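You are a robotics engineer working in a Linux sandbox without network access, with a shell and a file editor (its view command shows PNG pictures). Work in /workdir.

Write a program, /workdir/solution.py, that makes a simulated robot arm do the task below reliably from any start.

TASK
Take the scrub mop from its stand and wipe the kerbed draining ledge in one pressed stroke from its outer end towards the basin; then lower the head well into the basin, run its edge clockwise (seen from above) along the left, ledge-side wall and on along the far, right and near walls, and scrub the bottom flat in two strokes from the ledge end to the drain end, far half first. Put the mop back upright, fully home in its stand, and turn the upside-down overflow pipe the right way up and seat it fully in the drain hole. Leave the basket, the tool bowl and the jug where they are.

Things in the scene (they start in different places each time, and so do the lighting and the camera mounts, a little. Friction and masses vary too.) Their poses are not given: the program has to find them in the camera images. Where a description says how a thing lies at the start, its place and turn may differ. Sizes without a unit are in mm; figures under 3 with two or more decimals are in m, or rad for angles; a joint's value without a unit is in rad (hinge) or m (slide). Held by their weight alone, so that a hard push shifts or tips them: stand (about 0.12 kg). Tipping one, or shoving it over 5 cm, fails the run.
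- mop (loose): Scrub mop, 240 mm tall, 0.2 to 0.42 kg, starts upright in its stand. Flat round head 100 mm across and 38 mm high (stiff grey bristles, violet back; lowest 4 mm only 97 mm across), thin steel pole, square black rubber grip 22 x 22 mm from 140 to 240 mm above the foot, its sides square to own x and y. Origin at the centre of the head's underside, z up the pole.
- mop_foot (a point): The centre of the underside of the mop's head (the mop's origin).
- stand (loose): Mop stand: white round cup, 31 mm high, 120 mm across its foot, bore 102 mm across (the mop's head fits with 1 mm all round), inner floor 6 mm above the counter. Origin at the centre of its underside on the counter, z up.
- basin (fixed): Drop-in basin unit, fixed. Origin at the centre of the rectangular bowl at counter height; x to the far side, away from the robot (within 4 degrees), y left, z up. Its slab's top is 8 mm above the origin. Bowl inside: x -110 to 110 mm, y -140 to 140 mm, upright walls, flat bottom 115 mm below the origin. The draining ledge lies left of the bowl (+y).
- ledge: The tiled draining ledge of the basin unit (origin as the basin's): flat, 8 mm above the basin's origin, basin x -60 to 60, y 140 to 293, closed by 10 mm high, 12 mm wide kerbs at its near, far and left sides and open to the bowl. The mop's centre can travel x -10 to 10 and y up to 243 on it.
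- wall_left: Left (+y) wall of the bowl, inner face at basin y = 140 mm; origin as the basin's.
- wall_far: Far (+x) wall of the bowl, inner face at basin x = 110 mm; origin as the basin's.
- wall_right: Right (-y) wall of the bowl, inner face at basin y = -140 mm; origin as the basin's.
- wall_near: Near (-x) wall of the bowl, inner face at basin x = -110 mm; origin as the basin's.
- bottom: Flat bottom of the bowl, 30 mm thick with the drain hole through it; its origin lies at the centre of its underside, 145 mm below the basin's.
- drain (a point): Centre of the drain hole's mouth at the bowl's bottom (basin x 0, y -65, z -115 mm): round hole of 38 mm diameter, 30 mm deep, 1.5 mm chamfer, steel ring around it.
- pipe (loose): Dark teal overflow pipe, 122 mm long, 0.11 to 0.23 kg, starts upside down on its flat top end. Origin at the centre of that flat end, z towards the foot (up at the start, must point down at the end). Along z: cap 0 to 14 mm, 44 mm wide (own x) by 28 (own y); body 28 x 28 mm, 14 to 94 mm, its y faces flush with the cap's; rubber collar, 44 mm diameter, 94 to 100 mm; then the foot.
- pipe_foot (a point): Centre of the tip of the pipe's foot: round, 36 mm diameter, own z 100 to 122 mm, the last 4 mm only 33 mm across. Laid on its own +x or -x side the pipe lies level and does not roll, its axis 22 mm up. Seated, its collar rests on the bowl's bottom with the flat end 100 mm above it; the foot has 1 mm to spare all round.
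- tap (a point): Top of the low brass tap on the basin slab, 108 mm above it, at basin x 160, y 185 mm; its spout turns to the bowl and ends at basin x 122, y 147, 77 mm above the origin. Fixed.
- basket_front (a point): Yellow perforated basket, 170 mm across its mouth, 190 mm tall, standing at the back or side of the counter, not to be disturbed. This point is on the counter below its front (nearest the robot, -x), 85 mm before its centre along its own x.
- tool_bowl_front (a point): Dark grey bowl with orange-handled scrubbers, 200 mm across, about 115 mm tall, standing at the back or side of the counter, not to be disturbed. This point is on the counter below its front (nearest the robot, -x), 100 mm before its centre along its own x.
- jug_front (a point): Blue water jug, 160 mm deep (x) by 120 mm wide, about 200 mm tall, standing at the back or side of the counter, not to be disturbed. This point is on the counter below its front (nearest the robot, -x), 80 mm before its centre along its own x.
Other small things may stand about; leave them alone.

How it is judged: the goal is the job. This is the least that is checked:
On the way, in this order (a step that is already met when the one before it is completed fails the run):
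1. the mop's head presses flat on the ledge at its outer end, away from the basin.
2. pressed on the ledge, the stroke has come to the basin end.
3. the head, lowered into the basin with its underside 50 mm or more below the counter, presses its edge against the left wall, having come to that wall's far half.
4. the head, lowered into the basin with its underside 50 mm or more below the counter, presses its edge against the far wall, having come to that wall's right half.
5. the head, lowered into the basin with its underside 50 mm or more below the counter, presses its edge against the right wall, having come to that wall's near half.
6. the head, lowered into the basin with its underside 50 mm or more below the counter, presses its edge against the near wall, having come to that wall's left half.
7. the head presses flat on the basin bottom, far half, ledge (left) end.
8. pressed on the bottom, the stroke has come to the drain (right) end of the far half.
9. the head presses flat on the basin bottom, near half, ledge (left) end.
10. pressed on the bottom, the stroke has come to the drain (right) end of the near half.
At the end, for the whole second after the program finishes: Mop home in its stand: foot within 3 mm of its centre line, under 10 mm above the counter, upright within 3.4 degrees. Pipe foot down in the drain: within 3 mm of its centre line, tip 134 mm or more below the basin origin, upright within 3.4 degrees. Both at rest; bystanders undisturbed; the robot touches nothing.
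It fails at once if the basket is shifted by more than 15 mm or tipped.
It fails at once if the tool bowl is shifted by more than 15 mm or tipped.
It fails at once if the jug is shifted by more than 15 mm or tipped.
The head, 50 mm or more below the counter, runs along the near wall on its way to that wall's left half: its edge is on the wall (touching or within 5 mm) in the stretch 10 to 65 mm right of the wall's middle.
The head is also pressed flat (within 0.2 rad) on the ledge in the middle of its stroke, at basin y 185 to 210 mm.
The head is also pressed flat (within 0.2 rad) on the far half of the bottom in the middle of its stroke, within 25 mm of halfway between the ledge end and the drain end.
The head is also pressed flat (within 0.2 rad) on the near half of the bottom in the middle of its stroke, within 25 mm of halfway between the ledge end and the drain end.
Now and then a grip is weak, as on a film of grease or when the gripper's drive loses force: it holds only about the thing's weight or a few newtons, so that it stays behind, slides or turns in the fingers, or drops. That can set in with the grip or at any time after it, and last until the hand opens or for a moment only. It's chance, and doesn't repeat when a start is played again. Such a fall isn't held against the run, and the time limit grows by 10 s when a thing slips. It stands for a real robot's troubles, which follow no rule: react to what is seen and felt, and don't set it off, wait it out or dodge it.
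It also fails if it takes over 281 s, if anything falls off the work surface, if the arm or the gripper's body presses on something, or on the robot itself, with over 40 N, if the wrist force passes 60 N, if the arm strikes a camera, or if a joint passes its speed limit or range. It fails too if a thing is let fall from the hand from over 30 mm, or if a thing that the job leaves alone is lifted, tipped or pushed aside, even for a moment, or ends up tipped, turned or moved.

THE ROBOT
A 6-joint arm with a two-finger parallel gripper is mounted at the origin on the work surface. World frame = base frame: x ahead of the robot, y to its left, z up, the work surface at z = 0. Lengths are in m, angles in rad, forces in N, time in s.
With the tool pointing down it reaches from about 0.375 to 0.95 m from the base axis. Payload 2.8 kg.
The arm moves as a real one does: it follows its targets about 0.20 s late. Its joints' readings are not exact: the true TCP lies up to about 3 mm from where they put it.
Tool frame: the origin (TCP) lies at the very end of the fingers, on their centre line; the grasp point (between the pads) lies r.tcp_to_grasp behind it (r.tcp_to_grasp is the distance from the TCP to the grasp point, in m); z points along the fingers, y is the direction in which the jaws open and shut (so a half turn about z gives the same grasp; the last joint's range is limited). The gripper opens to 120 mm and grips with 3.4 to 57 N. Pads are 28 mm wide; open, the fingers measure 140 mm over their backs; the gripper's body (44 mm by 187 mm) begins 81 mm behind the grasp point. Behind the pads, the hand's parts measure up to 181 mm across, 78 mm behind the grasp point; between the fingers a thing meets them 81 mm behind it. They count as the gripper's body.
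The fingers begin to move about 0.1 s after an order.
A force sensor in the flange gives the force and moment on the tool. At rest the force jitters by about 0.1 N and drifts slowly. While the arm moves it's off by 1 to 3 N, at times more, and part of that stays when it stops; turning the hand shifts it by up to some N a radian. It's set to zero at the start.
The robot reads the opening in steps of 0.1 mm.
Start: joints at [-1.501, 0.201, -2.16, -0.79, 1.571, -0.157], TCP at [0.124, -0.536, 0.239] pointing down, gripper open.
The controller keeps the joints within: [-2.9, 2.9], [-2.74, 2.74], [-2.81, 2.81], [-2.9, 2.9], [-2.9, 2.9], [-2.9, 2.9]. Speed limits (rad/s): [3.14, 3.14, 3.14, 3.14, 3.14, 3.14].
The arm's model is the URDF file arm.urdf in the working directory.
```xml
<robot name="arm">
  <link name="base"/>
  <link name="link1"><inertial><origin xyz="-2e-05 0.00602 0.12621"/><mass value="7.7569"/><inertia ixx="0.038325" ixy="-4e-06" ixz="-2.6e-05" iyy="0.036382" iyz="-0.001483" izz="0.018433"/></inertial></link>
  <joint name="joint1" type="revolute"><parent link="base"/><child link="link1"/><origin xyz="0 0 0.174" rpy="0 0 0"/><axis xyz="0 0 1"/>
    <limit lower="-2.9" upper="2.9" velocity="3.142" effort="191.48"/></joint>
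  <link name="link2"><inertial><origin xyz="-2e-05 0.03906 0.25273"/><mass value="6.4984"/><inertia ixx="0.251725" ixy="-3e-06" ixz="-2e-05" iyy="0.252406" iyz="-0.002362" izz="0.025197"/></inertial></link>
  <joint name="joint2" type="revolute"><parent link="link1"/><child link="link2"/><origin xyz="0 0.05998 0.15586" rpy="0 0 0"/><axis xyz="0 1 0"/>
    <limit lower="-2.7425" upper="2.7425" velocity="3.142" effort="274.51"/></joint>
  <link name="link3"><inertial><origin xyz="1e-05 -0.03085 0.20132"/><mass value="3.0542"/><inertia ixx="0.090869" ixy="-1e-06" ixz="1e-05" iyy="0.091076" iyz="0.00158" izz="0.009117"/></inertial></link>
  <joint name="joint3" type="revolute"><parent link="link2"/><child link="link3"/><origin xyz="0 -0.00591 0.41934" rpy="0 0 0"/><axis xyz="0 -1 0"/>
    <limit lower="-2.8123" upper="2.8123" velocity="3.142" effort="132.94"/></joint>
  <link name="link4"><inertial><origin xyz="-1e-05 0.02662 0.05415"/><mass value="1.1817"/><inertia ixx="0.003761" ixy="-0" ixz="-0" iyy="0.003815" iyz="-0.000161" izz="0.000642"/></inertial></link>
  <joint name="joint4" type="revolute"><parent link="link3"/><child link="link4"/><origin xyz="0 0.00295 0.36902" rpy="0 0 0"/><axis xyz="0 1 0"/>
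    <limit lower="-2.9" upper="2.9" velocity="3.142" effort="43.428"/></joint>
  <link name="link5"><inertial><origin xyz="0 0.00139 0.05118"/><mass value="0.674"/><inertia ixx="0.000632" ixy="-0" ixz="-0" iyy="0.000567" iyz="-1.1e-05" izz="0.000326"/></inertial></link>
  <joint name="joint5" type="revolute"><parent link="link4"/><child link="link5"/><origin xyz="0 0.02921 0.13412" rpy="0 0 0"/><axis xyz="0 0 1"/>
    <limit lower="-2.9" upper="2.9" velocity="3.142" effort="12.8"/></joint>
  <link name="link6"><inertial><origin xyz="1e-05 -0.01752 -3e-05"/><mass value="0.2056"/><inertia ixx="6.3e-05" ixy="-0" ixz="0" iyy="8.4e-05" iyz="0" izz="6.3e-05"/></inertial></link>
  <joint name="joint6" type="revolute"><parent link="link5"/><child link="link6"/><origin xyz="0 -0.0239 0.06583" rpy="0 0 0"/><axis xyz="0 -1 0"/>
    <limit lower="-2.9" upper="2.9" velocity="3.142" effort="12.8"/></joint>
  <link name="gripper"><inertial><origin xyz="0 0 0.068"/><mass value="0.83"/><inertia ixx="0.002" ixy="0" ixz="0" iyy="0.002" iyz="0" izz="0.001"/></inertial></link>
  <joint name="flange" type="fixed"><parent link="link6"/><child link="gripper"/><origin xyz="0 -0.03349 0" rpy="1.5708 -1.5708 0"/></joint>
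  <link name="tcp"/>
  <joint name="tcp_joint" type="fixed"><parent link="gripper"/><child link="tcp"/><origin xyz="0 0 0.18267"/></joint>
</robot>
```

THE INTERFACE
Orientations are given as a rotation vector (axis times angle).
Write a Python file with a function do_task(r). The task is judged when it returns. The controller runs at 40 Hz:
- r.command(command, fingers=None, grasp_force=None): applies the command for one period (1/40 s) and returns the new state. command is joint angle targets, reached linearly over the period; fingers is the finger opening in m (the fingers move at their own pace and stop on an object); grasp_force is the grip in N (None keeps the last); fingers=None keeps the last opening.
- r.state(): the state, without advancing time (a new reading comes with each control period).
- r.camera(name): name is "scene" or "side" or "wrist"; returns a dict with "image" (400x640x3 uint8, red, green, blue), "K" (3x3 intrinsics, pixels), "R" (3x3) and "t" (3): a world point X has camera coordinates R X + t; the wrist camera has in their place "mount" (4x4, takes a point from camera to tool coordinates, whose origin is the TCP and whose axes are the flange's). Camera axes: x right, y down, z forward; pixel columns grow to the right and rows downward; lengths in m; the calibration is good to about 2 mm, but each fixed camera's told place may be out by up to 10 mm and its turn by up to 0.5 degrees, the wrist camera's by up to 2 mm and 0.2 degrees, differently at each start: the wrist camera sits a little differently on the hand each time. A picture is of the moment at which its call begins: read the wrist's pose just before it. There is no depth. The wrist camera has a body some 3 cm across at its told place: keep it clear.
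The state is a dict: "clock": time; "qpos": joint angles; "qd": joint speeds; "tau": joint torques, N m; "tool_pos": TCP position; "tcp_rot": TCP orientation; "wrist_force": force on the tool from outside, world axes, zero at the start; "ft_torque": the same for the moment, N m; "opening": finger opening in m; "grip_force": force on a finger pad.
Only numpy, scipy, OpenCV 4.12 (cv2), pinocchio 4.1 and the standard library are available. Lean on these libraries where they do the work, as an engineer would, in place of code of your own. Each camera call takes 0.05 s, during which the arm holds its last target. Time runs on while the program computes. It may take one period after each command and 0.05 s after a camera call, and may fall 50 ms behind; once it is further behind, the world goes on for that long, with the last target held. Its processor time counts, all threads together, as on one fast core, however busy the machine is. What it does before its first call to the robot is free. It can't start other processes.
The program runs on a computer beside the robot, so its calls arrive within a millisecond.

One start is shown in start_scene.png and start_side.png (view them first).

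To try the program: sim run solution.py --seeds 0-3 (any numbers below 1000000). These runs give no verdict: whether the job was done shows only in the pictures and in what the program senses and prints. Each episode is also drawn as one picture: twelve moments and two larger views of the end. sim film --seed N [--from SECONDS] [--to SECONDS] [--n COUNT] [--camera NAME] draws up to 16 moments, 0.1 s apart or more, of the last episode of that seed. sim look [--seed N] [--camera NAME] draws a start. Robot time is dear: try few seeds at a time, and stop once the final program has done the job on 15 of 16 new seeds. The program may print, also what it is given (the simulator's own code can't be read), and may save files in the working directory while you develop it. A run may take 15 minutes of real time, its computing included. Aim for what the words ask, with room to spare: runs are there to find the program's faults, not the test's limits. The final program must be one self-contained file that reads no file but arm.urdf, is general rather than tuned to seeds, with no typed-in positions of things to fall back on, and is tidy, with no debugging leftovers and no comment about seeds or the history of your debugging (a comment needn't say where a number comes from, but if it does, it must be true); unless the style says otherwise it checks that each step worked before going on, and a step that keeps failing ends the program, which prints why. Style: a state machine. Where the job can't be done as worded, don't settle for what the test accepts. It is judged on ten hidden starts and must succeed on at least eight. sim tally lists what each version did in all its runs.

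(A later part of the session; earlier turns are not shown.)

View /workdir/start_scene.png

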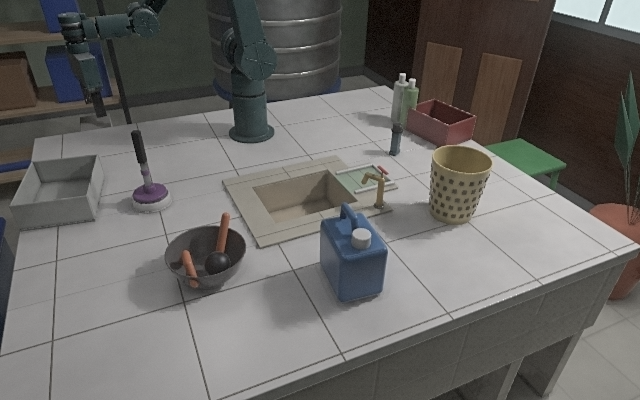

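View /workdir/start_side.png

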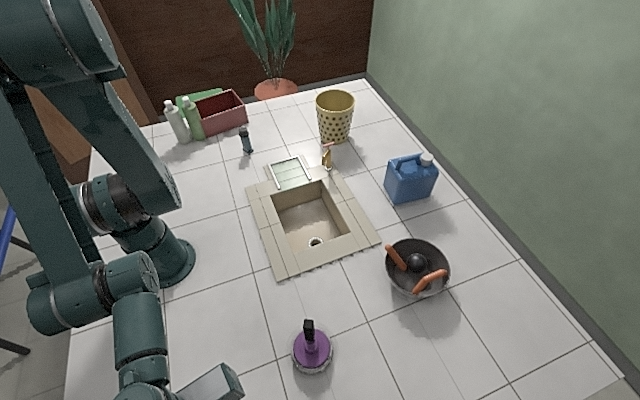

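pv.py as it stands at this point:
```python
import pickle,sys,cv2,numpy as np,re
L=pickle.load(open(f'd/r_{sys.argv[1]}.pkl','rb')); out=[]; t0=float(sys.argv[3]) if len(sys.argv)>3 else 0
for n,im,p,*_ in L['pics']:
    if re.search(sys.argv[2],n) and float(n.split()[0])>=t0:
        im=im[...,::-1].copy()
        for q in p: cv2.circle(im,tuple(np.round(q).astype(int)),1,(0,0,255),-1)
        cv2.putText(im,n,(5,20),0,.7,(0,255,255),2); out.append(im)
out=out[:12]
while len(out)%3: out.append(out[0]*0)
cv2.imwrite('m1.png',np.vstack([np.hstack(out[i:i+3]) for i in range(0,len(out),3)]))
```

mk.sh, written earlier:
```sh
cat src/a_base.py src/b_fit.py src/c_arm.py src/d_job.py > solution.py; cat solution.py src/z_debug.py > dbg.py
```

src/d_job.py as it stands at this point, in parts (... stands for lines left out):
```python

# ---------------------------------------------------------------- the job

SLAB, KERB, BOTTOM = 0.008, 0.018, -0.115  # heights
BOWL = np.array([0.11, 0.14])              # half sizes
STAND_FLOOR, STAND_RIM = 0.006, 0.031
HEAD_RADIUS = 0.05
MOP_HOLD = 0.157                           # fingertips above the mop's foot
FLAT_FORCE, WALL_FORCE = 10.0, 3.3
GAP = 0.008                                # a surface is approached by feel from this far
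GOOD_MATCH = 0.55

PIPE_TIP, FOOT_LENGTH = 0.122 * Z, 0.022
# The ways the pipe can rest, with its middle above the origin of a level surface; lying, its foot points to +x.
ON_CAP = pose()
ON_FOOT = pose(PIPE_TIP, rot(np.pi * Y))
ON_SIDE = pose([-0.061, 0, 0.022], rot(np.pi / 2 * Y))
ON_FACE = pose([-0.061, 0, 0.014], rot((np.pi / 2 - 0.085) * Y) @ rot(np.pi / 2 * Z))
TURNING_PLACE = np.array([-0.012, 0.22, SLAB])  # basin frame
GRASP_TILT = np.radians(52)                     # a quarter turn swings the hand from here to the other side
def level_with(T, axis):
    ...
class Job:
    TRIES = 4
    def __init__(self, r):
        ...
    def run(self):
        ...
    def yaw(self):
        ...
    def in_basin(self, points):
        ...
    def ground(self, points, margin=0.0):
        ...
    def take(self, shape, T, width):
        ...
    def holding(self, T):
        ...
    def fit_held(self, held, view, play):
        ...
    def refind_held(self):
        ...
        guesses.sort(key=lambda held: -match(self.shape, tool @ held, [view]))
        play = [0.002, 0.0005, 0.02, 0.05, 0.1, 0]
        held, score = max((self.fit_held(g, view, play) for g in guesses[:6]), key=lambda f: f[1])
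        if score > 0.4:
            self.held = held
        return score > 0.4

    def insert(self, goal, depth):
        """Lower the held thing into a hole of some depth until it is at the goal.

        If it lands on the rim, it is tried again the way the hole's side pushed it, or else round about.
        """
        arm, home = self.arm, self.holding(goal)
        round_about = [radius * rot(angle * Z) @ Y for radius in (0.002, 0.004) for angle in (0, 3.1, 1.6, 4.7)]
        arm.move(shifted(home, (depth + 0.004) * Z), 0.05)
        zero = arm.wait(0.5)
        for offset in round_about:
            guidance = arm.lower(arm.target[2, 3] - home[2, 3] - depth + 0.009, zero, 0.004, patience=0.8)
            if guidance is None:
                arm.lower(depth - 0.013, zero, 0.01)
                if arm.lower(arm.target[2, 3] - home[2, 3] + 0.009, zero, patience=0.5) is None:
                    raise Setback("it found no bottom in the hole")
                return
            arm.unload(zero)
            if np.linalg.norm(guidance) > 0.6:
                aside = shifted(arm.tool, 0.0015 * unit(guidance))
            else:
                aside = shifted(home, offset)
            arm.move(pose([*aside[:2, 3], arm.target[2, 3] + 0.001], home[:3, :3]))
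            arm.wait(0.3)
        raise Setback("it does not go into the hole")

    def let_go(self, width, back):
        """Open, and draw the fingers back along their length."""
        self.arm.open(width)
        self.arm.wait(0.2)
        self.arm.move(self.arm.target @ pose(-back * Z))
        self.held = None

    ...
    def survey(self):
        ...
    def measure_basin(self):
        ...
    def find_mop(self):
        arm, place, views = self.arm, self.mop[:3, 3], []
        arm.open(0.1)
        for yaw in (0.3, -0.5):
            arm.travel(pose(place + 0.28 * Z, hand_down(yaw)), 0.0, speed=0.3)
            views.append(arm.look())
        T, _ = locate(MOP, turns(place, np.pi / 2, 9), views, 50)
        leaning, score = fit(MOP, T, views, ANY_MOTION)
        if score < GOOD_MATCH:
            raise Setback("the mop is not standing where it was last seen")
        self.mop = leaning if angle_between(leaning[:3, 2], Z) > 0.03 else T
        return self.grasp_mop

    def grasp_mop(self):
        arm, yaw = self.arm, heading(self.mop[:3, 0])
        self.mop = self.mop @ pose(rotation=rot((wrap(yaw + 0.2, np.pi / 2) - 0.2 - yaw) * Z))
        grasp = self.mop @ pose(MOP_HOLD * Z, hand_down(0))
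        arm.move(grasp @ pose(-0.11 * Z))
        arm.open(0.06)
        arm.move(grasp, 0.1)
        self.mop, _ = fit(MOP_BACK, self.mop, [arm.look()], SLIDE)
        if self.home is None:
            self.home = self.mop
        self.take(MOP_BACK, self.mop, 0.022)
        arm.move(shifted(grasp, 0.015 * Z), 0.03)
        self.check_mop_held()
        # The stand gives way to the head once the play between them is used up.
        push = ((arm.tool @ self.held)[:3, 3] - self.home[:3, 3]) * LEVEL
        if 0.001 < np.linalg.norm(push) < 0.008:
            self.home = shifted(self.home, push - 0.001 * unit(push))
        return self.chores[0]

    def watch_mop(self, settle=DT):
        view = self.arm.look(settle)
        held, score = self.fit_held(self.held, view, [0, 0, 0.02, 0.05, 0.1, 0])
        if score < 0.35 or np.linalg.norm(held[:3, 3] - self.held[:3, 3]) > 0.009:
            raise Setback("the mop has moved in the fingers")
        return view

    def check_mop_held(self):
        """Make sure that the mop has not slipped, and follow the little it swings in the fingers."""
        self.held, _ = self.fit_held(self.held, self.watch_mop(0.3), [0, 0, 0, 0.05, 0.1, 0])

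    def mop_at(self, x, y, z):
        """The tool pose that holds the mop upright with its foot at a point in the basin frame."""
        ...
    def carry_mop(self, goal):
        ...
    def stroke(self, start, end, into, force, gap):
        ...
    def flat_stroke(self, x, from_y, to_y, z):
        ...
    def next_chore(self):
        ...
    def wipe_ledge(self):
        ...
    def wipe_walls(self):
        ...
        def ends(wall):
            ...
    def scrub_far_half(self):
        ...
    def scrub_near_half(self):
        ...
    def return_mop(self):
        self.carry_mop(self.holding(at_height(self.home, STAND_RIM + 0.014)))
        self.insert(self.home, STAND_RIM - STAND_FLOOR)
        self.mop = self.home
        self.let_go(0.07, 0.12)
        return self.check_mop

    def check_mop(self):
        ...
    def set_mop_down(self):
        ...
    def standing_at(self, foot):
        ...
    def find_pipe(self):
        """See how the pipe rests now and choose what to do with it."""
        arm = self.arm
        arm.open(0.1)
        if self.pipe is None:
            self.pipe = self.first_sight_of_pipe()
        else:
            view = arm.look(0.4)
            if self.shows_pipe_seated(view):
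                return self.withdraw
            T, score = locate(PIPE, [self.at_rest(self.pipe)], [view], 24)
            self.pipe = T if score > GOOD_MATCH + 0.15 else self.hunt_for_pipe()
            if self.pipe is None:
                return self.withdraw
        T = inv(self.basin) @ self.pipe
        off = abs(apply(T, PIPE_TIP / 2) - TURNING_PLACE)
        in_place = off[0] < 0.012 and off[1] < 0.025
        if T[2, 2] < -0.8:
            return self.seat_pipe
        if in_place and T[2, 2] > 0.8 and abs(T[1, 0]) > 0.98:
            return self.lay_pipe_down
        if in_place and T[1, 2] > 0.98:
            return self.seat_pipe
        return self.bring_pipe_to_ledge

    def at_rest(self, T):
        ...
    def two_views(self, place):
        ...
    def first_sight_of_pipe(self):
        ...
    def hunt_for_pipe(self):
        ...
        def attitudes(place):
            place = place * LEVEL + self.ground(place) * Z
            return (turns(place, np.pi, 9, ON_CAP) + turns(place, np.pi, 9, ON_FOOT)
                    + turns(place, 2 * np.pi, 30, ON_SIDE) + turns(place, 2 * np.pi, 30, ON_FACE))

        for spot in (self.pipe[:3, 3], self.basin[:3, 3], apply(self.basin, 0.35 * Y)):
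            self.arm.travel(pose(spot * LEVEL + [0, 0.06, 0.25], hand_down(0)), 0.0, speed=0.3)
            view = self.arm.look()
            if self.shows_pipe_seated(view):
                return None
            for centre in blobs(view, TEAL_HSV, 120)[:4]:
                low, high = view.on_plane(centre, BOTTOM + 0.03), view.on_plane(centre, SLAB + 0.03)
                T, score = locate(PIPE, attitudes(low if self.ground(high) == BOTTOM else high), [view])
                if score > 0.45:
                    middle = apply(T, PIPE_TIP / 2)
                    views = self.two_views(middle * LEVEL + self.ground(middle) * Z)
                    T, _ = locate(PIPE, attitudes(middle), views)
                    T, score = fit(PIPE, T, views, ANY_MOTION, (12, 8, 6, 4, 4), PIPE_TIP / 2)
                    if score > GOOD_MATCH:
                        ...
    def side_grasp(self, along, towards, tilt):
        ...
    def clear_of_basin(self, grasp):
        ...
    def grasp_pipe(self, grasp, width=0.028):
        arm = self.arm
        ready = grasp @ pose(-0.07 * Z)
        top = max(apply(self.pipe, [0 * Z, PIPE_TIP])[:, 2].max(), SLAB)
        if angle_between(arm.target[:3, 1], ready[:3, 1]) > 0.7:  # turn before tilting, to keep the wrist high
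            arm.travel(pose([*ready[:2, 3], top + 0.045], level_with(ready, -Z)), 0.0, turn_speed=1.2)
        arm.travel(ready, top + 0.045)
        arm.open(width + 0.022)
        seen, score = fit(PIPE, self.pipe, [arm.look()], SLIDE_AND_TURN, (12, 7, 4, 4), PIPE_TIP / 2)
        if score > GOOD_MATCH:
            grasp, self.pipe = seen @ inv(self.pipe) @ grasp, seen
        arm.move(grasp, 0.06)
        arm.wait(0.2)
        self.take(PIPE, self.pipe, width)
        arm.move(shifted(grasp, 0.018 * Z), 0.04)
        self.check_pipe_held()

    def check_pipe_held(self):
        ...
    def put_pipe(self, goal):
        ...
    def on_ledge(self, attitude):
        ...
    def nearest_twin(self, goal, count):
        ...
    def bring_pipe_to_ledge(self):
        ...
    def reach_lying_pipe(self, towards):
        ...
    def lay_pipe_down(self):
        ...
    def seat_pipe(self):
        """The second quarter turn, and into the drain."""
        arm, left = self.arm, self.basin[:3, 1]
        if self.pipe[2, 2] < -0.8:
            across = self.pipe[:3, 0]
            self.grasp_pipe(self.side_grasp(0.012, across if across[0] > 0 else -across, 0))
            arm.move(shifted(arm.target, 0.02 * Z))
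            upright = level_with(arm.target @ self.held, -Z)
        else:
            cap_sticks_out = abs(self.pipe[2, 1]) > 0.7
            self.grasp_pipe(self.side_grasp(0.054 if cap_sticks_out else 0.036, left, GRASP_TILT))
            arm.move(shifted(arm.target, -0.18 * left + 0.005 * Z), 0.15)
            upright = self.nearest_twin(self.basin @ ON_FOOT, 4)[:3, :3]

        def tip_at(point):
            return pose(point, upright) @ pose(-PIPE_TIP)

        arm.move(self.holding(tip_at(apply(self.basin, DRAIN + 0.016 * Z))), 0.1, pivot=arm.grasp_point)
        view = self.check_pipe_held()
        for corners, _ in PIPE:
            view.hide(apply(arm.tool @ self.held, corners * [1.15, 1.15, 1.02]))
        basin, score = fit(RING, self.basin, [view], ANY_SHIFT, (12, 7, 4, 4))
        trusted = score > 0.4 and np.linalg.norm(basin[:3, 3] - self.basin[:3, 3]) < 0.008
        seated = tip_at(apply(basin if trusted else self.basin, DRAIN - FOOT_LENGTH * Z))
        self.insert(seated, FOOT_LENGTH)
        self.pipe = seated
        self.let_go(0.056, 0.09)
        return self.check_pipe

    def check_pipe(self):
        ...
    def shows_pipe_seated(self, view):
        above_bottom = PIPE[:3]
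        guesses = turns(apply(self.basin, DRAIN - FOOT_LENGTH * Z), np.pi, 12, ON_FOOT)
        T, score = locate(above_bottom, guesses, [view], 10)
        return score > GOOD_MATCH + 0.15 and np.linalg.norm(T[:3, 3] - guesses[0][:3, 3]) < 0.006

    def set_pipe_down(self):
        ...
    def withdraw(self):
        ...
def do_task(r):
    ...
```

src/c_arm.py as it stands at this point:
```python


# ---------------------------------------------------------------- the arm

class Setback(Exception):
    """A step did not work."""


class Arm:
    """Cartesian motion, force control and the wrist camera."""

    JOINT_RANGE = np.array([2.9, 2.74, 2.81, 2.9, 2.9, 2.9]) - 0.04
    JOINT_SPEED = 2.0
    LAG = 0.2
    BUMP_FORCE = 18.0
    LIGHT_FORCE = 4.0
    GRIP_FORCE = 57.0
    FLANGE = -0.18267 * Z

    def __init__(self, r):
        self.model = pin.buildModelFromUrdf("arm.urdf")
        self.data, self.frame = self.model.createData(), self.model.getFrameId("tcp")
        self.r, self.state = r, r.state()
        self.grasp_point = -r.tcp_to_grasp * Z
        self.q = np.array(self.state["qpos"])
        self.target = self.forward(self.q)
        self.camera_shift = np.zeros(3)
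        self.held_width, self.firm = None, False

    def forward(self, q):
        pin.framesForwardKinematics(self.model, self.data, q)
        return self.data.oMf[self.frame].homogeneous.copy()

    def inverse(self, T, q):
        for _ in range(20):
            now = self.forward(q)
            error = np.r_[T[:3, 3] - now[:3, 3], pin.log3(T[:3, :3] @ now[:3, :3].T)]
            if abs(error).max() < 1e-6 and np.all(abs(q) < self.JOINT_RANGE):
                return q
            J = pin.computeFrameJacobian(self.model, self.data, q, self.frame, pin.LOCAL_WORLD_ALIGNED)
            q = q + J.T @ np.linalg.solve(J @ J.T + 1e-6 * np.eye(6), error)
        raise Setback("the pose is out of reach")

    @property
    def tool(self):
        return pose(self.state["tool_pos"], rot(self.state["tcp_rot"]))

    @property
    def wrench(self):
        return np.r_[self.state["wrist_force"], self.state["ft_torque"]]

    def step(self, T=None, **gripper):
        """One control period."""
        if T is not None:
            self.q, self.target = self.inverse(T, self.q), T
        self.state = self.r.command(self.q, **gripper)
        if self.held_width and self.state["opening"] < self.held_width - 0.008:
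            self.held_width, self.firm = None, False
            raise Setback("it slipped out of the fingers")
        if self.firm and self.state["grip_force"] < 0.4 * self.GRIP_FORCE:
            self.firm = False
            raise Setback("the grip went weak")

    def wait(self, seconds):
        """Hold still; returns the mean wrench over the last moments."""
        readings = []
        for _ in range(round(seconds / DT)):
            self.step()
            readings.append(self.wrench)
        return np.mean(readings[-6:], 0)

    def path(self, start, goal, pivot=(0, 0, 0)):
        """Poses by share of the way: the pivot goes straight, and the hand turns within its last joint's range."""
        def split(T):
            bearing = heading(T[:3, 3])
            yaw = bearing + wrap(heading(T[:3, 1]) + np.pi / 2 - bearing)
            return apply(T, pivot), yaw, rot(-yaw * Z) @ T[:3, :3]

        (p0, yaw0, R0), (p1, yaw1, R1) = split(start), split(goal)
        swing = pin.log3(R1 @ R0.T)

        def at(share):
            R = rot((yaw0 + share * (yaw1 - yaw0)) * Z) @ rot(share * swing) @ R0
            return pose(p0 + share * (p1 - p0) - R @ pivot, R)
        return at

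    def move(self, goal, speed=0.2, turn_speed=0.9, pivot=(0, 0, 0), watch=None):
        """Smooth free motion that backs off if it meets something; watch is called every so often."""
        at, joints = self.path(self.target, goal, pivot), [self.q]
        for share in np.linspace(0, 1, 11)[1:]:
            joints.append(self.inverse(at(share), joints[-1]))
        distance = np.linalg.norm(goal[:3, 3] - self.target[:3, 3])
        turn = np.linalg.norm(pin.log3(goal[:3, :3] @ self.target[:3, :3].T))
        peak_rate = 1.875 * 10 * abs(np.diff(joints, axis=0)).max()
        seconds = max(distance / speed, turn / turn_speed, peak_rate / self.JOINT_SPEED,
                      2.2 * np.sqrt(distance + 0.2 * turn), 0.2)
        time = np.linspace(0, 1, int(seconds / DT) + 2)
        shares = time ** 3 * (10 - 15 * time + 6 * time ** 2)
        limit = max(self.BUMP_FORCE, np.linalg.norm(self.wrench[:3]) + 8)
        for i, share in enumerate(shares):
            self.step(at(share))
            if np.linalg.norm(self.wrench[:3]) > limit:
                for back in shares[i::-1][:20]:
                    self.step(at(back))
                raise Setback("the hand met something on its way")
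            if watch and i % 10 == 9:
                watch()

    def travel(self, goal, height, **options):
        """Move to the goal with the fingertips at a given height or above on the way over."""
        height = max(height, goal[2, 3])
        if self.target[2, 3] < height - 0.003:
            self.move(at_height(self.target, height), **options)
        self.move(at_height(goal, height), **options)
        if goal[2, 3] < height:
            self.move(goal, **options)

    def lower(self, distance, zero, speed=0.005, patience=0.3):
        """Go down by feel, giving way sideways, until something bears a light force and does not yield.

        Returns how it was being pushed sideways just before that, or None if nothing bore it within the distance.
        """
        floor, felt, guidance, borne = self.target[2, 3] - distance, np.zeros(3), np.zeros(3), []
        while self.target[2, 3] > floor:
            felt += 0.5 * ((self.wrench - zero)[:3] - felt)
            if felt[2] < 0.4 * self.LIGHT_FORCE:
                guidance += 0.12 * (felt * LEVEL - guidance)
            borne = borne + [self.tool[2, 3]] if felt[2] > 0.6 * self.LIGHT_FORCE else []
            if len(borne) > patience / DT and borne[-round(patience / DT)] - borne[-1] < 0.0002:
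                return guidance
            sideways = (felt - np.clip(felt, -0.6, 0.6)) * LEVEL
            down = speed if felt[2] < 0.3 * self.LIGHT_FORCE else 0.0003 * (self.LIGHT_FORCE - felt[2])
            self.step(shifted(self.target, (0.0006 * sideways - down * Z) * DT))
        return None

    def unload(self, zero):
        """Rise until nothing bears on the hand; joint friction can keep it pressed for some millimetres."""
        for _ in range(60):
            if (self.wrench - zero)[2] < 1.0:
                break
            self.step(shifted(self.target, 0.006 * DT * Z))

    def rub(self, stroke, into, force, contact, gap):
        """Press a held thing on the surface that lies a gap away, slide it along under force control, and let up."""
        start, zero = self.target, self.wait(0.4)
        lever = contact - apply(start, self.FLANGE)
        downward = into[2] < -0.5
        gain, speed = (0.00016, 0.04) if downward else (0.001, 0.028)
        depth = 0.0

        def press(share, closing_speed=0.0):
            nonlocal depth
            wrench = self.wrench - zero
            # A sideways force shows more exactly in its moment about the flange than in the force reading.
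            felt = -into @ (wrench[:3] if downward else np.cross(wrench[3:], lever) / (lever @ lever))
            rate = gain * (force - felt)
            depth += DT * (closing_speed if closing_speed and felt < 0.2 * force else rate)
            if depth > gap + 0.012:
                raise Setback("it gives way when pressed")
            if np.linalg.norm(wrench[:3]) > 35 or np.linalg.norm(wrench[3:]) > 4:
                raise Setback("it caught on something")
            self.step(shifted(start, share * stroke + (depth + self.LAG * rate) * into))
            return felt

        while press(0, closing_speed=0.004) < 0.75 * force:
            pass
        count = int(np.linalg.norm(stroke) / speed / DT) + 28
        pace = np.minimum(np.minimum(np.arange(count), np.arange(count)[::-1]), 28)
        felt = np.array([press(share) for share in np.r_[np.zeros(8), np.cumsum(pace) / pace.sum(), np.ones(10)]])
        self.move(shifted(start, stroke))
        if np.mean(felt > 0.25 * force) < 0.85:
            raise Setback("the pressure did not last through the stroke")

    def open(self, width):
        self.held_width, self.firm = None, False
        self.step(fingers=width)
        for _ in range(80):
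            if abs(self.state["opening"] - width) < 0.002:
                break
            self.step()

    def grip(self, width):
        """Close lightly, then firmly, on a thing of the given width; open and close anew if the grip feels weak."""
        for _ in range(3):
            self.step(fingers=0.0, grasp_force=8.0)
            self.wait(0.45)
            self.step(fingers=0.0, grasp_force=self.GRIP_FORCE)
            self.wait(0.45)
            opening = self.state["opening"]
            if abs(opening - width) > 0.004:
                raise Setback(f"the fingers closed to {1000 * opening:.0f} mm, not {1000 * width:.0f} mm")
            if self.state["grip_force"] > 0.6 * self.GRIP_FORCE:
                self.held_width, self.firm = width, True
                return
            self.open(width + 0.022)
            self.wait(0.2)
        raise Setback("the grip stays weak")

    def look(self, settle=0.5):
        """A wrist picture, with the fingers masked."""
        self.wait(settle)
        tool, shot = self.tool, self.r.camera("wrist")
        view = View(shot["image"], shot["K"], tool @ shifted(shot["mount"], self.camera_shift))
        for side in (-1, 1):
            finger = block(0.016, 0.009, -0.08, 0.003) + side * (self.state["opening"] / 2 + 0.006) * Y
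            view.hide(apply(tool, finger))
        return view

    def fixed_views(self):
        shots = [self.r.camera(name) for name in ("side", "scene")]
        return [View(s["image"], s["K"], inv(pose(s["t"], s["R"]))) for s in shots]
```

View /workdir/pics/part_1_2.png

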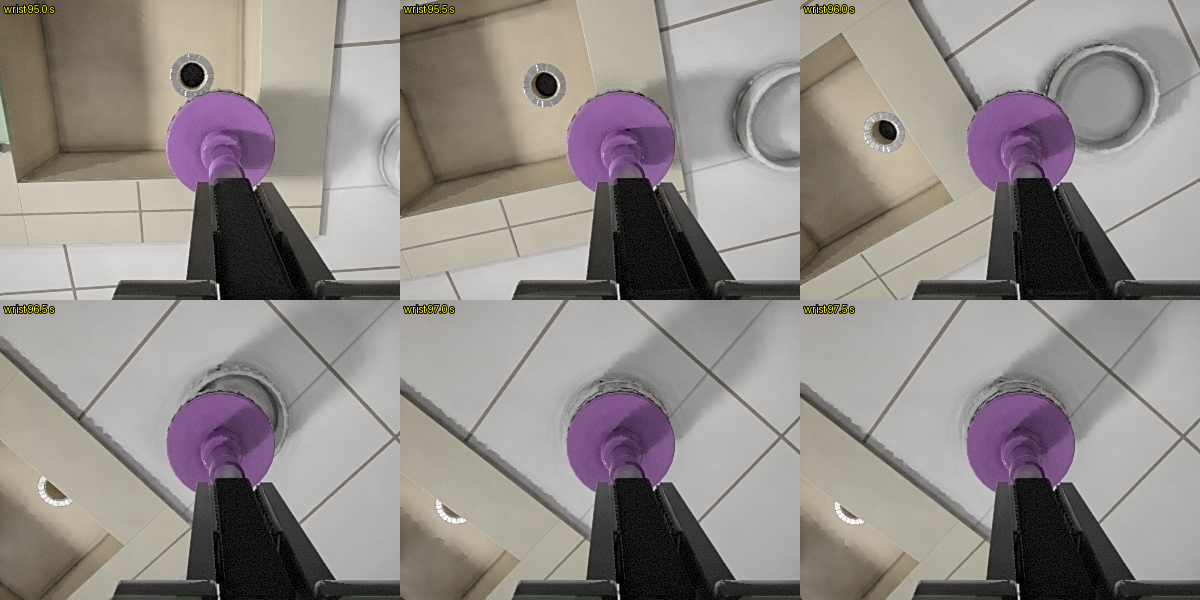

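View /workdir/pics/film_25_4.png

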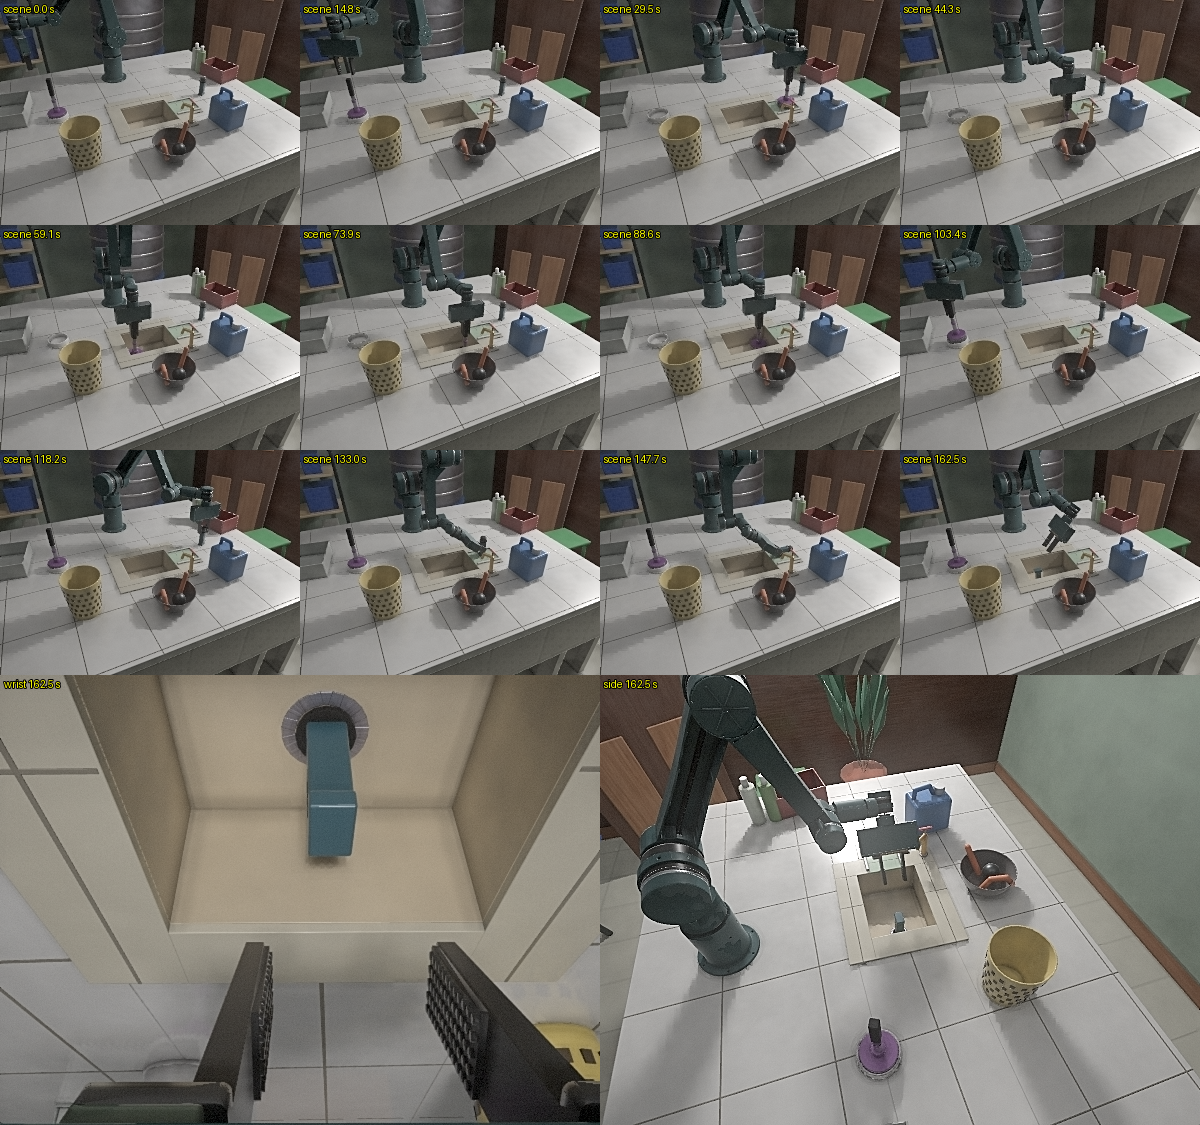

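```bash
cd /workdir; python3 - <<'E'
s=open('src/d_job.py').read()
def rep(a,b,new):
    global s
    i=s.index(a);j=s.index(b,i); s=s[:i]+new+s[j:]
rep("        arm.move(grasp, 0.1)\n        self.mop, _","    def watch_mop",'''        # The arm swerves as its joints reverse, so it turns upward before the fingers close and not after.
        arm.move(shifted(grasp, -0.006 * Z), 0.1)
        arm.wait(0.2)
        arm.move(grasp, 0.012)
        arm.wait(0.8)
        if self.home is None or self.is_at_home(self.mop[:3, 3], 0.01) and self.mop[2, 3] < STAND_FLOOR + 0.004:
            self.home = self.mop
        self.take(MOP_BACK, self.mop, 0.022)
        self.check_mop_held(DT)
        if self.is_at_home(self.mop[:3, 3], 0.001):
            self.lift_out_of_stand()
        else:
            arm.move(shifted(grasp, 0.015 * Z), 0.03)
        self.check_mop_held()
        return self.chores[0]

    def is_at_home(self, foot, within):
        return np.linalg.norm((foot - self.home[:3, 3]) * LEVEL) < within

    def lift_out_of_stand(self):
        """Rise gently, noting how far the head pushes the stand once the play between them is used up."""
        arm, play = self.arm, 0.0013
        for i, speed in enumerate(np.linspace(0.002, 0.026, 80)):
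            arm.step(shifted(arm.target, speed * DT * Z))
            push = ((arm.tool @ self.held)[:3, 3] - self.home[:3, 3]) * LEVEL
            self.home = shifted(self.home, max(np.linalg.norm(push) - play, 0) * unit(push))
            if i == 65:
                self.watch_mop()

''')
s=s.replace("""        for i, speed in enumerate(np.linspace(0.002, 0.026, 80)):""","        for speed in np.linspace(0.002, 0.026, 80):").replace("            if i == 65:\n                self.watch_mop()\n","")
s=s.replace("def check_mop_held(self):","def check_mop_held(self, settle=0.3):").replace("self.watch_mop(0.3)","self.watch_mop(settle)")
s=s.replace("MOP_HOLD = 0.157","MOP_HOLD = 0.160")
s=s.replace("self.mop = leaning if angle_between(leaning[:3, 2], Z) > 0.03 else T","askew = angle_between(leaning[:3, 2], Z) > 0.03 or abs(leaning[2, 3] - T[2, 3]) > 0.009\n        self.mop = leaning if askew else T")
rep("        If it lands on the rim","    def let_go",'''        If it lands on the rim it is tried again: away from where it was borne, or else the way that the hole's side
        pushed it, or else round about.
        """
        arm, home = self.arm, self.holding(goal)
        above = shifted(home, (depth + 0.004) * Z)
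        lever = apply(goal, tip) - apply(home, arm.FLANGE)
        for radius, angle in product((0.002, 0.004), (0, np.pi, np.pi / 2, -np.pi / 2)):
            arm.move(above, 0.05)
            zero = arm.wait(0.6)
            guidance = arm.lower(0.013, zero, 0.004, patience=0.6)
            if guidance is None:
                arm.lower(depth - 0.013, zero, 0.01)
                if arm.lower(arm.target[2, 3] - home[2, 3] + 0.009, zero, patience=0.5) is None:
                    raise Setback("it found no bottom in the hole")
                return
            felt, landed = arm.wait(0.15) - zero, arm.tool[:3, 3]
            borne_at = np.cross(Z, felt[3:] - np.cross(lever, felt[:3])) / max(felt[2], 1.0)
            stride = 0.0017 if landed[2] < home[2, 3] + depth - 0.002 else 0.0032
            if np.linalg.norm(borne_at) > 0.032:
                aim = landed - stride * unit(borne_at)
            elif np.linalg.norm(guidance) > 0.6:
                aim = landed + stride * unit(guidance)
            else:
                aim = home[:3, 3] + radius * rot(angle * Z) @ Y
            above = pose([*aim[:2], above[2, 3]], home[:3, :3])
            arm.move(at_height(arm.target, above[2, 3] + 0.008), 0.03)
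            arm.move(shifted(above, 0.008 * Z))
        raise Setback("it does not go into the hole")

''')
s=s.replace("def insert(self, goal, depth)","def insert(self, goal, tip, depth)").replace("Lower the held thing into a hole of some depth until it is","Lower the held thing's tip into a hole of some depth until the thing is").replace("self.insert(self.home, ","self.insert(self.home, np.zeros(3), ").replace("insert(seated, ","insert(seated, PIPE_TIP, ")
s=s.replace("GOOD_MATCH = 0.55","GOOD_MATCH, SURE_MATCH = 0.6, 0.75").replace("GOOD_MATCH + 0.15","SURE_MATCH").replace("                    if score > GOOD_MATCH:","                    if score > SURE_MATCH:").replace("if score > 0.45:","if score > GOOD_MATCH:")
open('src/d_job.py','w').write(s)
s=open('src/c_arm.py').read()
rep("    def unload","    def rub","")
s=s.replace("limit = max(self.BUMP_FORCE, np.linalg.norm(self.wrench[:3]) + 8)","zero, limit = self.wrench, self.BUMP_FORCE + 3 * turn").replace("np.linalg.norm(self.wrench[:3]) > limit","min(np.linalg.norm((self.wrench - zero)[:3]), np.linalg.norm(self.wrench[:3])) > limit")
open('src/c_arm.py','w').write(s)
E
cat > sm.py <<'E'
import sys,re
txt=sys.stdin.read()
for l in txt.splitlines():
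    if 'drawn' in l or 'printed' in l: continue
    print(l.replace('(forces smoothed over 0.04 s; joint_speed as a share of its limit)',''))
    m=re.search(r'tag (\d+)',l)
    if m:
        T=open(f'd/r_{m[1]}.txt').read(); S={}
        for n,s in re.findall(r'(\S+) s=(\S+)',T):
            if 'seated' in n: S[n]=s
            else: S[n]=min(S.get(n,'9'),s)
        print('      scores',' '.join(f'{k}:{v}' for k,v in S.items()))
        print('      rubs',*[re.sub(' +',' ',x) for x in re.findall(r'max (\[.*?\])',T)]); print('      lowers',T.count('lower'),'ins',*re.findall(r'inserted (.*)',T))
print(*re.findall(r'film_\S+',txt))
E
sh mk.sh; sim run dbg.py --seeds 5-10 | python3 sm.py
```

```text
seed 5: ran (162.22 s, 0.12 s of it while the program computed)
  peaks : {'wrist_N': 18.73, 'joint_speed': 0.61}
    tag 52400
      scores loc:measure_basin:0.78 measure_basin:0.78 loc:find_mop:0.92 find_mop:0.93 check_mop_held:0.87 loc:check_mop:0.92 check_mop:0.93 loc:first_sight_of_pipe:0.91 grasp_pipe:0.79 check_pipe_held:0.72 loc:shows_pipe_seated:0.94 loc:find_pipe:0.80 seat_pipe:0.72
      rubs [ 7.5 13.5 19. ] [0.9 3.4 7. ] [2. 3.4 4.8] [2.6 3.5 4.2] [2.5 3.4 4.9] [ 4.4 13.1 20.1] [ 3.5 12.8 20.7]
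      lowers 8 ins [ 0.8 -1.5 -0.2] [ 0.8 -0.3 -0.3]
    The job is done.
seed 6: ran (163.99 s, 0.14 s of it while the program computed)
  peaks : {'wrist_N': 17.67, 'joint_speed': 0.62}
    tag 54377
      scores loc:measure_basin:0.70 measure_basin:0.70 loc:find_mop:0.93 find_mop:0.95 check_mop_held:0.87 loc:check_mop:0.93 check_mop:0.90 loc:first_sight_of_pipe:0.94 grasp_pipe:0.84 check_pipe_held:0.82 loc:shows_pipe_seated:0.96 loc:find_pipe:0.88 seat_pipe:0.66
      rubs [ 7.8 13.5 19.1] [1.5 3.5 6.5] [1.6 3.4 4.5] [2.6 3.6 4.9] [2.5 3.4 4.4] [ 4.4 13.2 20.2] [ 5.1 12. 16.4]
      lowers 8 ins [ 1.1 -0.9 -0.2] [ 0.9 -2.  -0.3]
    The job is done.
seed 7: ran (164.12 s, 0.14 s of it while the program computed)
  peaks : {'wrist_N': 17.91, 'joint_speed': 0.62}
    tag 51461
      scores loc:measure_basin:0.79 measure_basin:0.79 loc:find_mop:0.92 find_mop:0.92 check_mop_held:0.87 loc:check_mop:0.95 check_mop:0.94 loc:first_sight_of_pipe:0.93 grasp_pipe:0.83 check_pipe_held:0.82 loc:shows_pipe_seated:0.94 loc:find_pipe:0.91 seat_pipe:0.69
      rubs [ 7.6 13.8 19. ] [1.4 3.5 7. ] [2.1 3.5 4.8] [2.6 3.7 4.3] [2.5 3.5 5.5] [ 4.8 13.1 20.1] [ 3.3 13.2 21.4]
      lowers 8 ins [ 0.9 -1.2 -0.2] [ 0.8 -0.4  0. ]
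    The job is done.
seed 8: ran (128.02 s, 0.15 s of it while the program computed)
  peaks : {'wrist_N': 18.7, 'joint_speed': 0.61}
    tag 54680
      scores loc:measure_basin:0.82 measure_basin:0.82 loc:find_mop:0.94 find_mop:0.95 check_mop_held:0.87 loc:check_mop:0.94 check_mop:0.95 loc:first_sight_of_pipe:0.92 grasp_pipe:0.95 check_pipe_held:0.85 loc:shows_pipe_seated:0.85
      rubs [ 7.7 13.4 19.2] [1.1 3.5 6.8] [2.2 3.4 4.7] [2.6 3.6 5. ] [2.6 3.4 4.5] [ 3.5 13.3 20.7] [ 4.5 9.3 11.7]
      lowers 4 ins [ 0.8 -1.5 -0. ]
    The job is done.
seed 9: ran (165.33 s, 0.13 s of it while the program computed)
  peaks : {'wrist_N': 18.04, 'joint_speed': 0.62}
    tag 54744
      scores loc:measure_basin:0.76 measure_basin:0.76 loc:find_mop:0.87 find_mop:0.87 check_mop_held:0.83 loc:check_mop:0.85 check_mop:0.85 loc:first_sight_of_pipe:0.88 grasp_pipe:0.64 check_pipe_held:0.72 loc:shows_pipe_seated:0.87 loc:find_pipe:0.80 seat_pipe:0.70
      rubs [ 7.9 13.6 19.1] [0.2 3.5 6.3] [2.3 3.5 4.7] [2.6 3.6 4.9] [2.5 3.4 4.5] [ 4.2 13.3 19.8] [ 5.1 11.3 17. ]
      lowers 8 ins [ 0.9 -1.3 -0.1] [ 0.8 -1.3 -0.5]
    The job is done.
seed 10: ran (129.6 s, 0.15 s of it while the program computed)
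  peaks : {'wrist_N': 18.24, 'joint_speed': 0.61}
    tag 54948
      scores loc:measure_basin:0.83 measure_basin:0.85 loc:find_mop:0.87 find_mop:0.93 check_mop_held:0.87 loc:check_mop:0.91 check_mop:0.92 loc:first_sight_of_pipe:0.92 grasp_pipe:0.94 check_pipe_held:0.83 loc:shows_pipe_seated:0.77
      rubs [ 7.6 14.1 19.8] [1. 3.5 6.8] [1.9 3.4 4.6] [2.6 3.6 4.9] [2.5 3.4 4.4] [ 5.6 13.5 20.6] [ 3.7 13. 20.6]
      lowers 4 ins [ 0.9 -1.  -0.3]
    The job is done.
6 run
film_31_5.png film_31_6.png film_31_7.png film_31_8.png film_31_9.png film_31_10.png
```

```bash
cd /workdir; python3 pv.py 54680 'seated'; cp m1.png m2.png; python3 pv.py 54744 'grasp_pipe|find_pipe|check_mop$|first'; python3 -c "
import cv2,numpy as np
cv2.imwrite('m1.png',np.vstack([cv2.imread('m2.png'),cv2.imread('m1.png')]))"
```

View /workdir/m1.png

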